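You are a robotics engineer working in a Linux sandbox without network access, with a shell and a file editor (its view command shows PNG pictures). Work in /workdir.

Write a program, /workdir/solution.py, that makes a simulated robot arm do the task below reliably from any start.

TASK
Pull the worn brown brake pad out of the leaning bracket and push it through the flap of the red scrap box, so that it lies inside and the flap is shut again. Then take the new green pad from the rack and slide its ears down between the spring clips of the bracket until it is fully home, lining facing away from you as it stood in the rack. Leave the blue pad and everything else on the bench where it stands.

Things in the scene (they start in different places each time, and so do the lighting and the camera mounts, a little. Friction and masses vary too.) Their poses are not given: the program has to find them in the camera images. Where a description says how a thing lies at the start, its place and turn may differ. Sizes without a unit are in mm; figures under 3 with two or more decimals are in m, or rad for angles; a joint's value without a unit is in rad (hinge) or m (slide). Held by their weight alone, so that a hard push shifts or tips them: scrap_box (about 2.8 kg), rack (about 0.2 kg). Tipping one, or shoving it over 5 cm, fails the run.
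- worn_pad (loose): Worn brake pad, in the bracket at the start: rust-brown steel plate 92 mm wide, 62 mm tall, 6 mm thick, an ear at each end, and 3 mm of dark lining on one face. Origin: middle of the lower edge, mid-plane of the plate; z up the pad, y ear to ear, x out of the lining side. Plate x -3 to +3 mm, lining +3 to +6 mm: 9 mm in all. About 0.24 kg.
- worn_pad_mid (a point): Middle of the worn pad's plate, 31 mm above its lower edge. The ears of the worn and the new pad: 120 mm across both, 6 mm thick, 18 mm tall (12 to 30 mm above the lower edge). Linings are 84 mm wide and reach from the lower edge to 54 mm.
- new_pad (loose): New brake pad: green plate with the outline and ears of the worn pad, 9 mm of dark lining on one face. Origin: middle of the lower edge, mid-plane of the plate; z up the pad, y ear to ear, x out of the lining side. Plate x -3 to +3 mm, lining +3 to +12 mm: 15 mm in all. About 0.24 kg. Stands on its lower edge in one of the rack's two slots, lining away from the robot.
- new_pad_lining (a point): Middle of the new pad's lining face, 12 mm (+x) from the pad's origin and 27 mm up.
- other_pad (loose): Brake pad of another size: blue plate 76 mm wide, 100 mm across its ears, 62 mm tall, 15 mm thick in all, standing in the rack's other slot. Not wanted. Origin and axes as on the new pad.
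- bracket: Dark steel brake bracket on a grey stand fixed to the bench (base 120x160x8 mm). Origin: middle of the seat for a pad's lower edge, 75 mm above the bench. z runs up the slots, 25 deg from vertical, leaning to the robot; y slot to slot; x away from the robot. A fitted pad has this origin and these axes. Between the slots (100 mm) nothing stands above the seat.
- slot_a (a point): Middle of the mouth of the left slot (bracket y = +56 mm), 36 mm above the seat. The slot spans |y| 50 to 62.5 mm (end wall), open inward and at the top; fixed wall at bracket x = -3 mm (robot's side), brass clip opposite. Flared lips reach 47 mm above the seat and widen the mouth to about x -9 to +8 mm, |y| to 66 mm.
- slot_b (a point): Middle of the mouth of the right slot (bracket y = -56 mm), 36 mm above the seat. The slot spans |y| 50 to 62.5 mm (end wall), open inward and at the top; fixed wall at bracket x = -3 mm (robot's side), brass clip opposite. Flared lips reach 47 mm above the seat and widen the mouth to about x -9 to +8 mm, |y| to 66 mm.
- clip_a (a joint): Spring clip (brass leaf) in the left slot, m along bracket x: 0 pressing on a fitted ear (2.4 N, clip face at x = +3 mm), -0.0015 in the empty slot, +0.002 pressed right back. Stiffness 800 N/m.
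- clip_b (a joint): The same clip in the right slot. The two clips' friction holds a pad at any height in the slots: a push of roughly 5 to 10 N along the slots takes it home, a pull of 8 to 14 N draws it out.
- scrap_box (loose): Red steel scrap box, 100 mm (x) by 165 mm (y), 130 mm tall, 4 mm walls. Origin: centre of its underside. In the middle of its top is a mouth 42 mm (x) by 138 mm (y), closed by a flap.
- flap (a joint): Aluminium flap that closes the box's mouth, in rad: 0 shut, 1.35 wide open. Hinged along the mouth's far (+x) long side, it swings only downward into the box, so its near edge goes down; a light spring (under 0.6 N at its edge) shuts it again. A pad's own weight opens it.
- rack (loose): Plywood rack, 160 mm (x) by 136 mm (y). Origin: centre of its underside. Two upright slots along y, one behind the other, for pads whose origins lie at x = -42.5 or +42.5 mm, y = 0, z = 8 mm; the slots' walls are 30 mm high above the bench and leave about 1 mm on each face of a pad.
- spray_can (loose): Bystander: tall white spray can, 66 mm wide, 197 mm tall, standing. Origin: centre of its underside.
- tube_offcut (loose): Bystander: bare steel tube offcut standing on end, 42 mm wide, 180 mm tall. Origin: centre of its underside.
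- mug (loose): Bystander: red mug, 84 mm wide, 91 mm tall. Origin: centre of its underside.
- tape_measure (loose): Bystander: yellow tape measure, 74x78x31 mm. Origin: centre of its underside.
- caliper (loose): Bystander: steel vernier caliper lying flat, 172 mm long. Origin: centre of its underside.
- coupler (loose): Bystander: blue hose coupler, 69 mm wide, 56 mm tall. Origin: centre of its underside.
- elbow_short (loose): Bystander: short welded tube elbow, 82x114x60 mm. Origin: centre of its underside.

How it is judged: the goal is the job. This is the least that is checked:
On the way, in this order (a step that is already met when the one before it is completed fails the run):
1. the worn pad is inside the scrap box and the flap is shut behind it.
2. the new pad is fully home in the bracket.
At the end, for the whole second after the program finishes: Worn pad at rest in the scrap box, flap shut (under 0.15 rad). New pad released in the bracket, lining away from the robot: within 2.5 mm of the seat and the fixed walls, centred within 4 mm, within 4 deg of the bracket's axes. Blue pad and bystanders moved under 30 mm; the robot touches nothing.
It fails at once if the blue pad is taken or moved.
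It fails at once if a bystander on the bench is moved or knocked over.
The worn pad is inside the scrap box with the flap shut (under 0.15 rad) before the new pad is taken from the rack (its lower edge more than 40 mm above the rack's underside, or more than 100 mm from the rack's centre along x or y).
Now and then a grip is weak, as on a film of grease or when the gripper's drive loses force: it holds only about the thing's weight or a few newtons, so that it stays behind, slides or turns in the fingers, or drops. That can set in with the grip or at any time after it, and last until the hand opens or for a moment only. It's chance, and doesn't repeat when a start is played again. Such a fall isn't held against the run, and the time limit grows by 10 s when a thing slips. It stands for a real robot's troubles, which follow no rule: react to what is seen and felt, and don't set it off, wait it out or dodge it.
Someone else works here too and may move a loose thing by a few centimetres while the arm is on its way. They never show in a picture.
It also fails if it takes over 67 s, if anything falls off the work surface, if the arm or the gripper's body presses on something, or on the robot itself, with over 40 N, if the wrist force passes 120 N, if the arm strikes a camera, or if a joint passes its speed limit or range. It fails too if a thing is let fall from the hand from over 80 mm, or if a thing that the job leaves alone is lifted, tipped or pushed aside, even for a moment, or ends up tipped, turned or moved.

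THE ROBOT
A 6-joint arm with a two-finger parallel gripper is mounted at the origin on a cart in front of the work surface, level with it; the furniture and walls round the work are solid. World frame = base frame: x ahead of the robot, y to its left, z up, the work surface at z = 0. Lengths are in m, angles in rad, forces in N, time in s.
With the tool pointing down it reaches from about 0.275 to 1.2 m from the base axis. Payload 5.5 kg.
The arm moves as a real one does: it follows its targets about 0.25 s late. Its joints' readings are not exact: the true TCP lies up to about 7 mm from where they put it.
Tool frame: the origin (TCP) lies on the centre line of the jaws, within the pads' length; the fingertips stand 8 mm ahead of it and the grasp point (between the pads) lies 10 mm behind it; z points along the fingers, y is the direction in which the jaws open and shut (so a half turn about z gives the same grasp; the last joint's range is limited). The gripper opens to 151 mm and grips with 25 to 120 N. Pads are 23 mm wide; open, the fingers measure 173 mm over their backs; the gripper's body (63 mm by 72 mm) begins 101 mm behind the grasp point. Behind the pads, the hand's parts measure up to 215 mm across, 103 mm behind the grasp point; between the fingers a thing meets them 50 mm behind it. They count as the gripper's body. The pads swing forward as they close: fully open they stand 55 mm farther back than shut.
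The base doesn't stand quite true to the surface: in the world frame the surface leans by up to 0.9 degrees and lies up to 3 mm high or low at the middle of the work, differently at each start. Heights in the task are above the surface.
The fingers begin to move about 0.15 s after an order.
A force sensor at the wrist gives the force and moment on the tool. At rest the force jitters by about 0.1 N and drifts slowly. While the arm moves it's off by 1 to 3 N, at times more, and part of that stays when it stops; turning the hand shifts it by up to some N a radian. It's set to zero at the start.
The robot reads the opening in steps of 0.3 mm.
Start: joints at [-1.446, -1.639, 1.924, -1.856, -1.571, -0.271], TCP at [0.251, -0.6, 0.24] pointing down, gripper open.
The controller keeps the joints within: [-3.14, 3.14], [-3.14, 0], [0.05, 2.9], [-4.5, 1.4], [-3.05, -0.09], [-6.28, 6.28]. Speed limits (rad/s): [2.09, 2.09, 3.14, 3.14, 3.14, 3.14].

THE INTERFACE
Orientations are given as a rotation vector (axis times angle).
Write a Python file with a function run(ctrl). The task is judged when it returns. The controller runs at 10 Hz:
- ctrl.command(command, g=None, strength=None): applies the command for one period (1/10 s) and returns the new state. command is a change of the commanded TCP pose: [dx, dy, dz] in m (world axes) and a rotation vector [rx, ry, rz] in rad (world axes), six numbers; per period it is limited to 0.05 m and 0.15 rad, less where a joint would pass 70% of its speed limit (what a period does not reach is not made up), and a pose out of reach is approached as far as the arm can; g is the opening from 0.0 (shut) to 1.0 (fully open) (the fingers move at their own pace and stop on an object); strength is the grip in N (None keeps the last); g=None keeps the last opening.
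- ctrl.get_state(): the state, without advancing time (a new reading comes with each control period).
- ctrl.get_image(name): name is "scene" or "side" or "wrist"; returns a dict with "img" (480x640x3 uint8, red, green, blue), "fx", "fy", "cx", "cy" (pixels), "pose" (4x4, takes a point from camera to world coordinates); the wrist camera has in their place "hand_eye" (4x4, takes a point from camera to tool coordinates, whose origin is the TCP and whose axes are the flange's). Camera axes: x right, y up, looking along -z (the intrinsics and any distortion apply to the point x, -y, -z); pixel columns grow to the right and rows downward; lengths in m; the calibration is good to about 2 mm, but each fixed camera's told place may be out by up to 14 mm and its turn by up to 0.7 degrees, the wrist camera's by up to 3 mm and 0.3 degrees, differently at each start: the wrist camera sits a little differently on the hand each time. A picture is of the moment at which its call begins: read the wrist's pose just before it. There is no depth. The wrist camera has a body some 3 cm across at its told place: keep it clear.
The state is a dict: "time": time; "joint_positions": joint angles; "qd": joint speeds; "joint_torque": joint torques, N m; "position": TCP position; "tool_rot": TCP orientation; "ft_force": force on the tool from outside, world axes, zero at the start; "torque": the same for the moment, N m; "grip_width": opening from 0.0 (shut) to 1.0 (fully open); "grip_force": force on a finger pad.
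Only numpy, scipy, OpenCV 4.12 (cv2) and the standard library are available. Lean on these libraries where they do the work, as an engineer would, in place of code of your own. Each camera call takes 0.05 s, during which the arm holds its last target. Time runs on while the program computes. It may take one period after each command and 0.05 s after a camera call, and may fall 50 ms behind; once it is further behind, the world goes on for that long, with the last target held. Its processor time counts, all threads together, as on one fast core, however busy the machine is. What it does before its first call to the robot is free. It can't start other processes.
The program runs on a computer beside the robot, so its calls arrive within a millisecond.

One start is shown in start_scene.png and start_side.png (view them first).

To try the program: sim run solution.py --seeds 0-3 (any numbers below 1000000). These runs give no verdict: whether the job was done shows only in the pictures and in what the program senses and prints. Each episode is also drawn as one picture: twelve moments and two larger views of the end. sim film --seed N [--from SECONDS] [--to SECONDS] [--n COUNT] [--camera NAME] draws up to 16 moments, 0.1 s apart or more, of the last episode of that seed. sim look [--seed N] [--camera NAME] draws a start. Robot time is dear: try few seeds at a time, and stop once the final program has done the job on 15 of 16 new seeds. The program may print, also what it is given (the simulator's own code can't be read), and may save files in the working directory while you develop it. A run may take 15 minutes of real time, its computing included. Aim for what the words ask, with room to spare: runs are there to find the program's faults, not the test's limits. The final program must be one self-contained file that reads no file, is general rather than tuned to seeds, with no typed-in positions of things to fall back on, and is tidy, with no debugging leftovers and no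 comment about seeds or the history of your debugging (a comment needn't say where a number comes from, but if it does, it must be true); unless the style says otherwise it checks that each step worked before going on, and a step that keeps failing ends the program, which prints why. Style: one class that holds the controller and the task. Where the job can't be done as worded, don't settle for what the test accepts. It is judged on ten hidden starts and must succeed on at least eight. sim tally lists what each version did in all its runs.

View /workdir/start_scene.png

View /workdir/start_side.png

```bash
cd /workdir; ls -la; sim --help; nproc; python3 -c "import cv2,scipy,numpy;print(cv2.__version__,scipy.__version__,numpy.__version__)"
```

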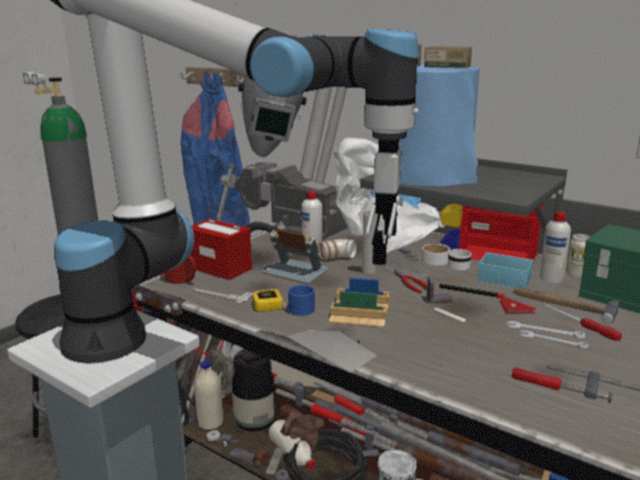

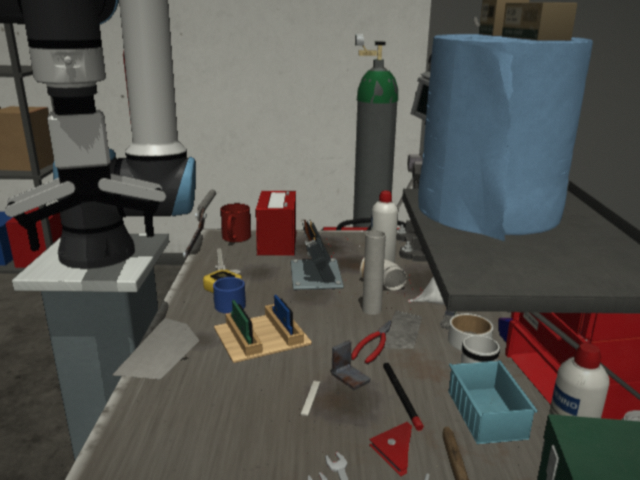

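```text
total 892
drwxr-xr-x  3 agent agent   4096 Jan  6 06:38 .
drwxr-xr-x 23 root  root    4096 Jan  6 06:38 ..
drwxr-xr-x  2 agent agent   4096 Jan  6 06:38 pics
-rw-r--r--  1 agent agent 529765 Jan  1  1970 start_scene.png
-rw-r--r--  1 agent agent 364949 Jan  1  1970 start_side.png
usage: sim [-h] {run,look,film,tally} ...

positional arguments:
  {run,look,film,tally}

options:
  -h, --help            show this help message and exit
4
4.12.0 1.16.1 2.3.5
```

```bash
cd /workdir; for c in run look film tally; do sim $c --help; done; ls pics; for s in 1 2 3 4; do sim look --seed $s; done; ls pics
```

```text
usage: sim run [-h] [--seeds SEEDS] [--film] program

positional arguments:
  program

options:
  -h, --help     show this help message and exit
  --seeds SEEDS
  --film
usage: sim look [-h] [--seed SEED] [--camera CAMERA]

options:
  -h, --help       show this help message and exit
  --seed SEED
  --camera CAMERA
usage: sim film [-h] [--seed SEED] [--from START] [--to STOP] [--n N]
                [--camera CAMERA]

options:
  -h, --help       show this help message and exit
  --seed SEED
  --from START
  --to STOP
  --n N
  --camera CAMERA
usage: sim tally [-h] [program]

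positional arguments:
  program

options:
  -h, --help  show this help message and exit
picture: /workdir/pics/look_1.png
picture: /workdir/pics/look_2.png
picture: /workdir/pics/look_3.png
picture: /workdir/pics/look_4.png
look_1.png
look_2.png
look_3.png
look_4.png
```

View /workdir/pics/look_1.png

View /workdir/pics/look_2.png

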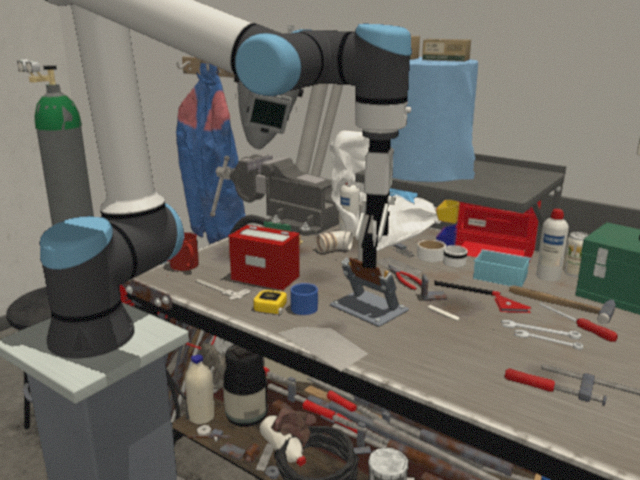

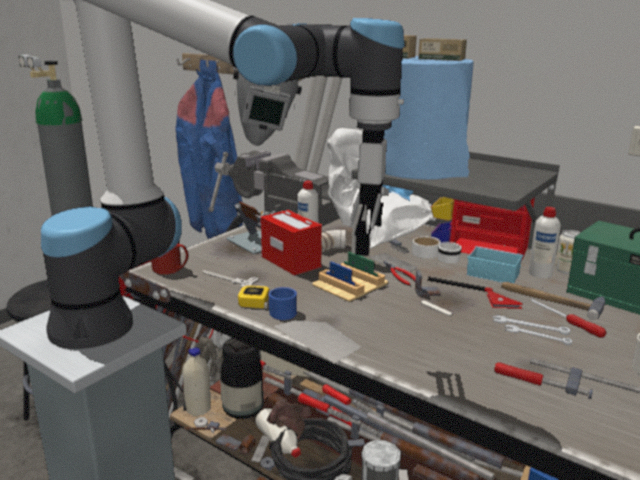

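```bash
cd /workdir; for s in 1 2 3 4 5 6 7 8 9 10 11 12; do sim look --seed $s --camera side >/dev/null; cp pics/look_$s*.png /tmp/ ; done; ls pics; sim look --seed 1 --camera wrist
```

```text
look_1.png
look_10.png
look_11.png
look_12.png
look_13.png
look_14.png
look_15.png
look_16.png
look_2.png
look_3.png
look_4.png
look_5.png
look_6.png
look_7.png
look_8.png
look_9.png
picture: /workdir/pics/look_17.png
```

```bash
cd /workdir; python3 -c "
import cv2,numpy as np
ims=[cv2.resize(cv2.imread(f'pics/look_{i}.png')[160:400,150:470],None,fx=1.5,fy=1.5) for i in range(5,17)]
cv2.imwrite('/tmp/m.png',np.vstack([np.hstack(ims[i:i+4]) for i in (0,4,8)]))"
```

View /tmp/m.png

View /workdir/pics/look_17.png

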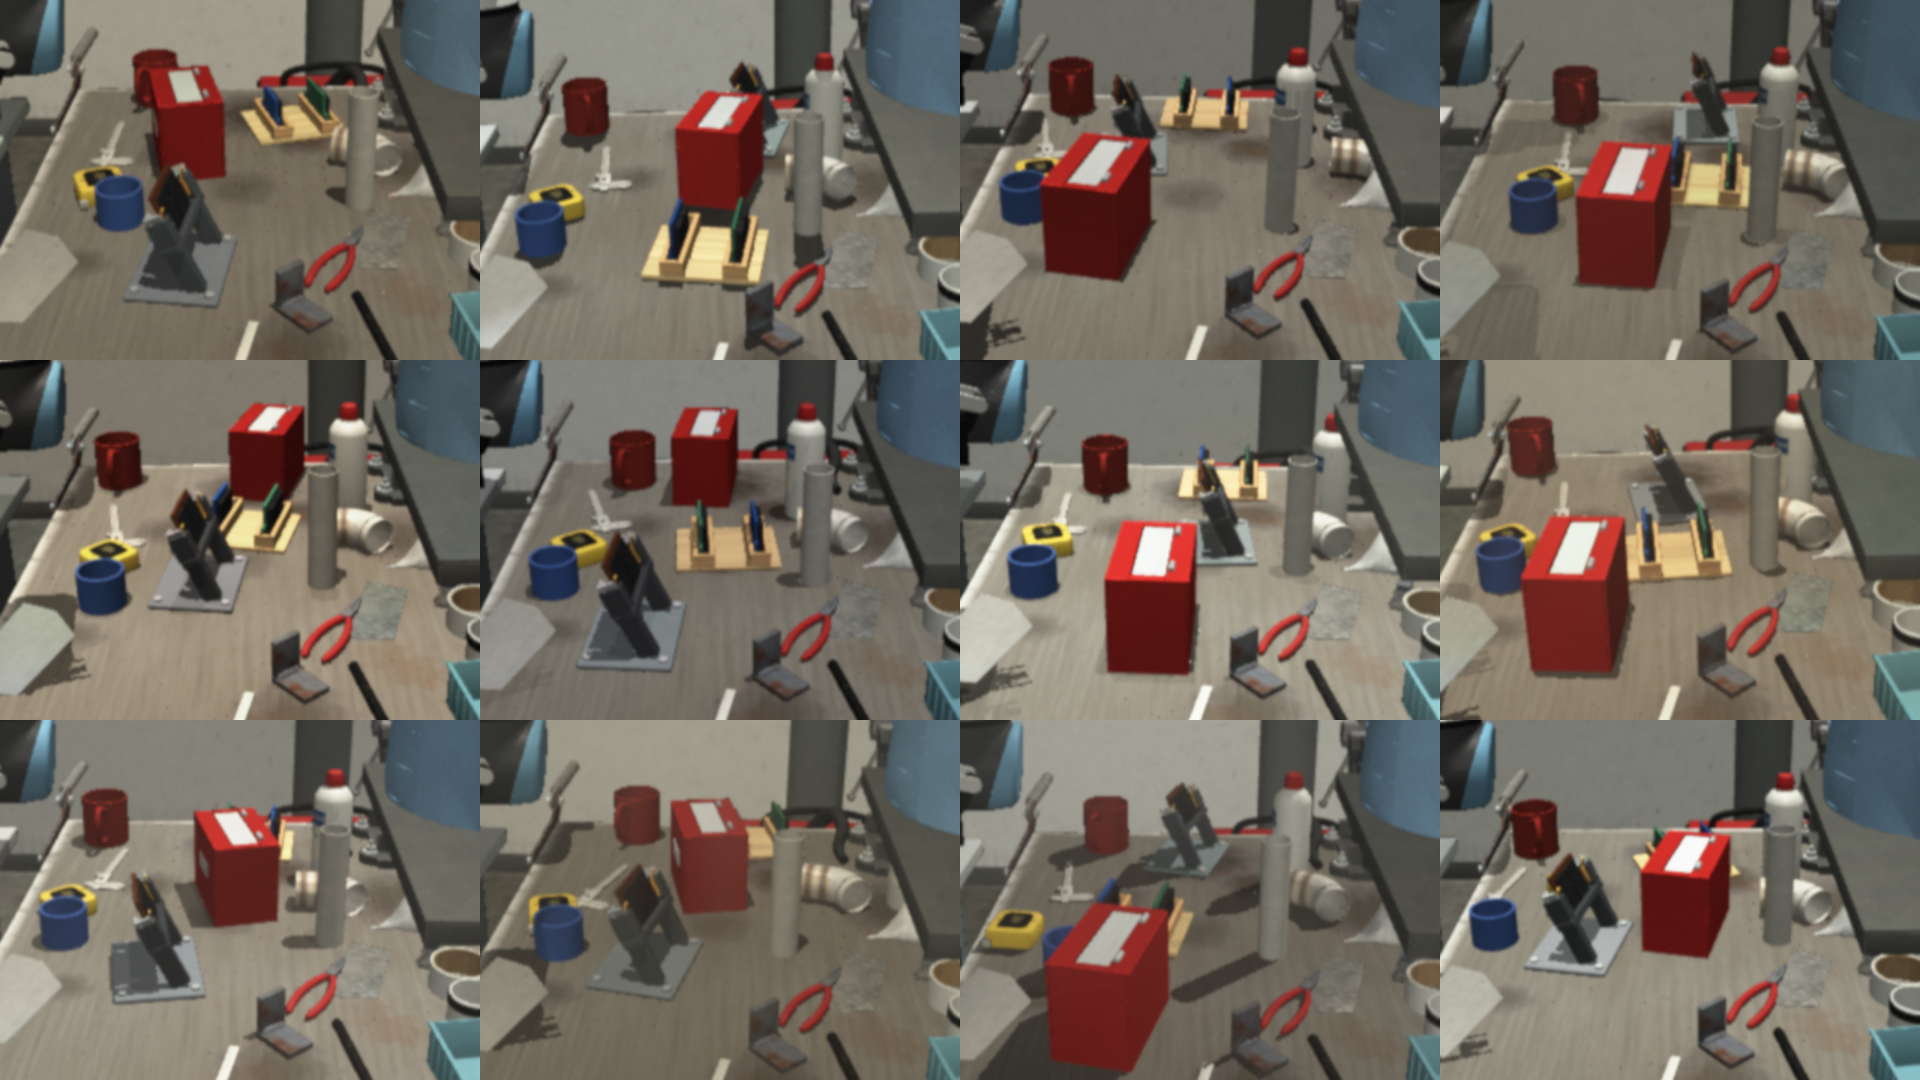

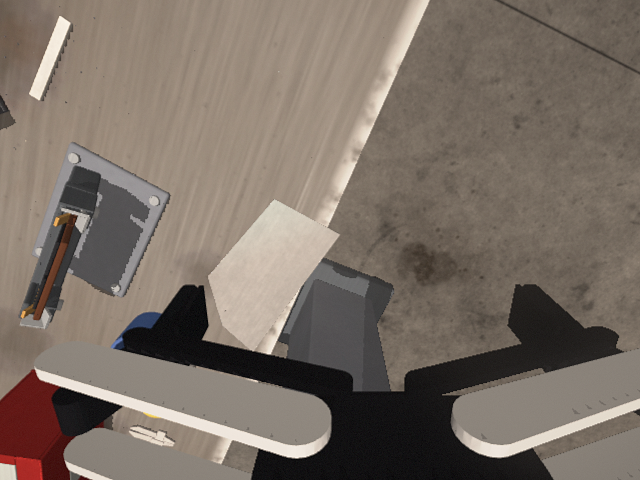

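```bash
mkdir -p /workdir/dev /workdir/data; cd /workdir; cat > dev/p0.py <<'E'
import numpy as np
np.set_printoptions(precision=4,suppress=True)
def run(ctrl):
    print(ctrl.get_state())
    for n in ("scene","side","wrist"):
        d=ctrl.get_image(n); print(n,{k:v for k,v in d.items() if k!='img'})
E
sim run dev/p0.py --seeds 1
```

```text
seed 1: ran (1.45 s)
  peaks (forces smoothed over 0.04 s; joint_speed as a share of its limit): {'wrist_N': 0.04, 'joint_speed': 0.0}
  printed:
    {'time': 0.0, 'joint_positions': array([-1.446 , -1.6387,  1.9242, -1.8563, -1.5708, -0.271 ]), 'qd': array([-0.0005, -0.    , -0.0005, -0.0006,  0.0007,  0.0012]), 'joint_torque': array([  0.5155, -40.6251, -47.0551,  -4.5297,   0.0611,   0.023 ]), 'position': array([ 0.2506, -0.5998,  0.24  ]), 'tool_rot': array([ 2.6148, -1.7413,  0.    ]), 'ft_force': array([0., 0., 0.]), 'torque': array([0.0061, 0.004 , 0.0023]), 'grip_force': 0.0, 'grip_width': 0.9990716180371354}
    scene {'fx': 601.5500864328817, 'fy': 601.5500864328817, 'cx': 313.4782177889662, 'cy': 235.69365384967185, 'pose': array([[ 0.6004,  0.2931, -0.744 , -0.6499],
           [-0.7996,  0.2052, -0.5644, -1.1389],
           [-0.0127,  0.9338,  0.3576,  0.7117],
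           [ 0.    ,  0.    ,  0.    ,  1.    ]])}
    side {'fx': 573.3226468168116, 'fy': 573.3226468168116, 'cx': 321.62583152847156, 'cy': 247.10206575062148, 'pose': array([[ 0.9996,  0.026 ,  0.0058,  0.6108],
           [-0.0058,  0.424 , -0.9057, -1.39  ],
           [-0.026 ,  0.9053,  0.424 ,  0.6355],
           [ 0.    ,  0.    ,  0.    ,  1.    ]])}
    wrist {'fx': 387.20982259363325, 'fy': 387.20982259363325, 'cx': 322.7455685652783, 'cy': 239.73682746183127, 'hand_eye': array([[ 0.0001,  0.934 ,  0.3574,  0.0975],
           [ 1.    ,  0.    , -0.0003, -0.0194],
           [-0.0003,  0.3574, -0.934 , -0.2149],
           [ 0.    ,  0.    ,  0.    ,  1.    ]])}
1 run
```

```bash
cd /workdir; cat > dev/base.py <<'E'
import numpy as np, pickle, cv2, time
from scipy.spatial.transform import Rotation as Rot
np.set_printoptions(precision=4,suppress=True,linewidth=200)
class B:
    def __init__(s,c):
        s.c=c; s.s=c.get_state(); s.p=s.s['position'].copy(); s.R=Rot.from_rotvec(s.s['tool_rot']); s.shots=[]; s.log=[]
    def step(s,p,R,g=None,f=None):
        s.s=s.c.command(np.r_[p-s.p,(R*s.R.inv()).as_rotvec()],g,f); s.p=np.array(p); s.R=R; s.log.append((s.p.copy(),R.as_rotvec(),s.s))
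    def move(s,p,R=None,v=0.3,g=None,wait=5):
        R=s.R if R is None else R; p0,R0=s.p,s.R; p=np.array(p,float); w=(R*R0.inv()).as_rotvec()
        n=int(max(np.linalg.norm(p-p0)/v,np.linalg.norm(w)/0.8)*15)+1
        for i in range(1,n+1):
            u=i/n; u=u*u*(3-2*u); s.step(p0+u*(p-p0),Rot.from_rotvec(w*u)*R0,g)
        for i in range(wait): s.step(s.p,s.R,g)
    def shot(s,n='wrist'):
        st=s.c.get_state(); d=s.c.get_image(n); d['state']=st; d['name']=n; s.shots.append(d)
DOWN=Rot.from_matrix(np.array([[0,-1,0],[-1,0,0],[0,0,-1.]]).T)
E
cat dev/base.py > dev/p1.py; cat >> dev/p1.py <<'E'
def run(ctrl):
    b=B(ctrl); b.shot('scene'); b.shot('side')
    b.move([0.4,-0.5,0.28],DOWN,g=0.25)
    b.shot('scene'); b.shot('side')
    for y in (-0.35,-0.15,0.05,0.2):
        b.move([0.53,y,0.28]); b.shot(); print(b.p,b.s['position'],b.s['ft_force'],b.s['grip_width'],b.s['time'])
    b.shot('side')
    pickle.dump((b.shots,b.log),open(f'data/s_{time.time():.3f}.pkl','wb'))
E
sim run dev/p1.py --seeds 1-3; ls data
```

```text
seed 1: ran (9.25 s)
  peaks (forces smoothed over 0.04 s; joint_speed as a share of its limit): {'wrist_N': 1.24, 'joint_speed': 0.29}
  printed:
    [ 0.53 -0.35  0.28] [ 0.5294 -0.3508  0.28  ] [ 0.3026  0.3658 -0.1228] 0.24976790450928385 3.2
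    [ 0.53 -0.15  0.28] [ 0.53   -0.1508  0.28  ] [0.282  0.3557 0.3574] 0.24976790450928385 4.85
    [0.53 0.05 0.28] [0.53   0.0492 0.28  ] [ 0.0116  0.0041 -0.1761] 0.24976790450928385 6.5
    [0.53 0.2  0.28] [0.53   0.1989 0.28  ] [-0.0561  0.452   0.2136] 0.24976790450928385 7.85
seed 2: ran (9.25 s)
  peaks (forces smoothed over 0.04 s; joint_speed as a share of its limit): {'wrist_N': 1.24, 'joint_speed': 0.29}
  printed:
    [ 0.53 -0.35  0.28] [ 0.5294 -0.3508  0.28  ] [-0.0078 -0.5482  0.128 ] 0.24976790450928385 3.2
    [ 0.53 -0.15  0.28] [ 0.53   -0.1508  0.28  ] [ 0.4624 -0.1045 -0.2207] 0.24976790450928385 4.85
    [0.53 0.05 0.28] [0.53   0.0491 0.28  ] [-0.1965 -0.6568 -0.2884] 0.24976790450928385 6.5
    [0.53 0.2  0.28] [0.53   0.1989 0.28  ] [-0.3881 -0.4605 -0.3207] 0.24976790450928385 7.85
seed 3: ran (9.25 s)
  peaks (forces smoothed over 0.04 s; joint_speed as a share of its limit): {'wrist_N': 1.23, 'joint_speed': 0.29}; upsets: ['scrap_box was moved 25 mm at 2.1 s']
  printed:
    [ 0.53 -0.35  0.28] [ 0.5294 -0.3508  0.28  ] [ 0.1367 -0.3921 -0.5378] 0.24976790450928385 3.2
    [ 0.53 -0.15  0.28] [ 0.53   -0.1508  0.28  ] [-0.3946  0.39   -0.6481] 0.24976790450928385 4.85
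    [0.53 0.05 0.28] [0.53   0.0492 0.28  ] [-0.0947 -0.1172 -0.1843] 0.24976790450928385 6.5
    [0.53 0.2  0.28] [0.53   0.1989 0.28  ] [-0.0944 -0.5395 -0.3661] 0.24976790450928385 7.85
seed 1 drawn, picture: /workdir/pics/film_4_1.png
seed 2 drawn, picture: /workdir/pics/film_4_2.png
seed 3 drawn, picture: /workdir/pics/film_4_3.png
3 run
s_1799217668.675.pkl
s_1799217669.545.pkl
s_1799217669.960.pkl
```

```bash
cd /workdir; python3 -c "
import cv2,numpy as np,pickle,glob
rows=[]
for f in sorted(glob.glob('data/s_*.pkl')):
    sh,log=pickle.load(open(f,'rb'))
    rows.append(np.hstack([s['img'][...,::-1] for s in sh if s['name']=='wrist'][:3]))
cv2.imwrite('/tmp/m.png',np.vstack(rows))
cv2.imwrite('/tmp/m2.png',np.hstack([sh[i]['img'][...,::-1] for i in (2,3,-1)]))
for p,r,s in log[28:48]: print(s['time'],p[1],s['position'][1],s['ft_force'],s['grip_width'])
print([round(l[2]['grip_width'],3) for l in log[:16]])
"
```

View /tmp/m.png

View /tmp/m2.png

```text
3.1 -0.35 -0.35163429635493737 [-0.18211836  0.33635587  0.06204409] 0.24976790450928385
3.2 -0.35 -0.3507685446793596 [ 0.30261121  0.36578755 -0.12275363] 0.24976790450928385
3.35 -0.3453418482344102 -0.3500717355018242 [-0.41912836 -0.39494077  0.00244407] 0.24976790450928385
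3.45 -0.33256949661908336 -0.348213535309713 [-0.22861153 -0.3921056   0.55469473] 0.24976790450928385
3.55 -0.3134861006761833 -0.34243723754430555 [-0.01675715 -0.38137972 -0.88538428] 0.24976790450928385
3.65 -0.28989481592787375 -0.33130731452149864 [-0.00271408 -0.93568218 -1.49737051] 0.24976790450928385
3.75 -0.26359879789631857 -0.31499435466551273 [ 1.83216803 -0.36090056 -0.27426307] 0.24976790450928385
3.85 -0.23640120210368143 -0.2942085309755156 [ 0.62789536  0.07901224 -1.13968908] 0.24976790450928385
3.95 -0.2101051840721262 -0.2705139724319797 [-2.12144759 -0.7168924  -3.0687148 ] 0.24976790450928385
4.05 -0.18651389932381668 -0.24539392144469108 [0.37334491 1.48060379 0.43579972] 0.24976790450928385
4.15 -0.16743050338091658 -0.22061393725564815 [ 0.47032418 -0.04487676  0.72810367] 0.24976790450928385
4.25 -0.15465815176558978 -0.19789436244026504 [-0.00292324 -0.47132845 -0.53707432] 0.24976790450928385
4.35 -0.15 -0.17906229478598237 [0.59152656 0.83493008 0.61075524] 0.24976790450928385
4.45 -0.15 -0.16570101388270111 [-0.24578238  0.86170754  0.51389273] 0.24976790450928385
4.55 -0.15 -0.15785698207703414 [1.02680217 0.93518184 0.5019898 ] 0.24976790450928385
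4.65 -0.15 -0.15375830219254025 [ 0.37489783 -0.1450173   0.41988594] 0.24976790450928385
4.75 -0.15 -0.15177172056696908 [0.12449058 0.49495795 0.20814615] 0.24976790450928385
4.85 -0.15 -0.1508148277369677 [0.28195258 0.3556605  0.35739289] 0.24976790450928385
5.0 -0.1453418482344102 -0.15010125257747547 [-0.21206098 -0.55687553  0.461617  ] 0.24976790450928385
5.1 -0.1325694966190834 -0.14819777302451634 [ 0.07733811 -0.30660658  0.17716774] 0.24976790450928385
[0.999, 0.971, 0.89, 0.786, 0.662, 0.535, 0.427, 0.322, 0.25, 0.25, 0.25, 0.25, 0.25, 0.25, 0.25, 0.25]
```

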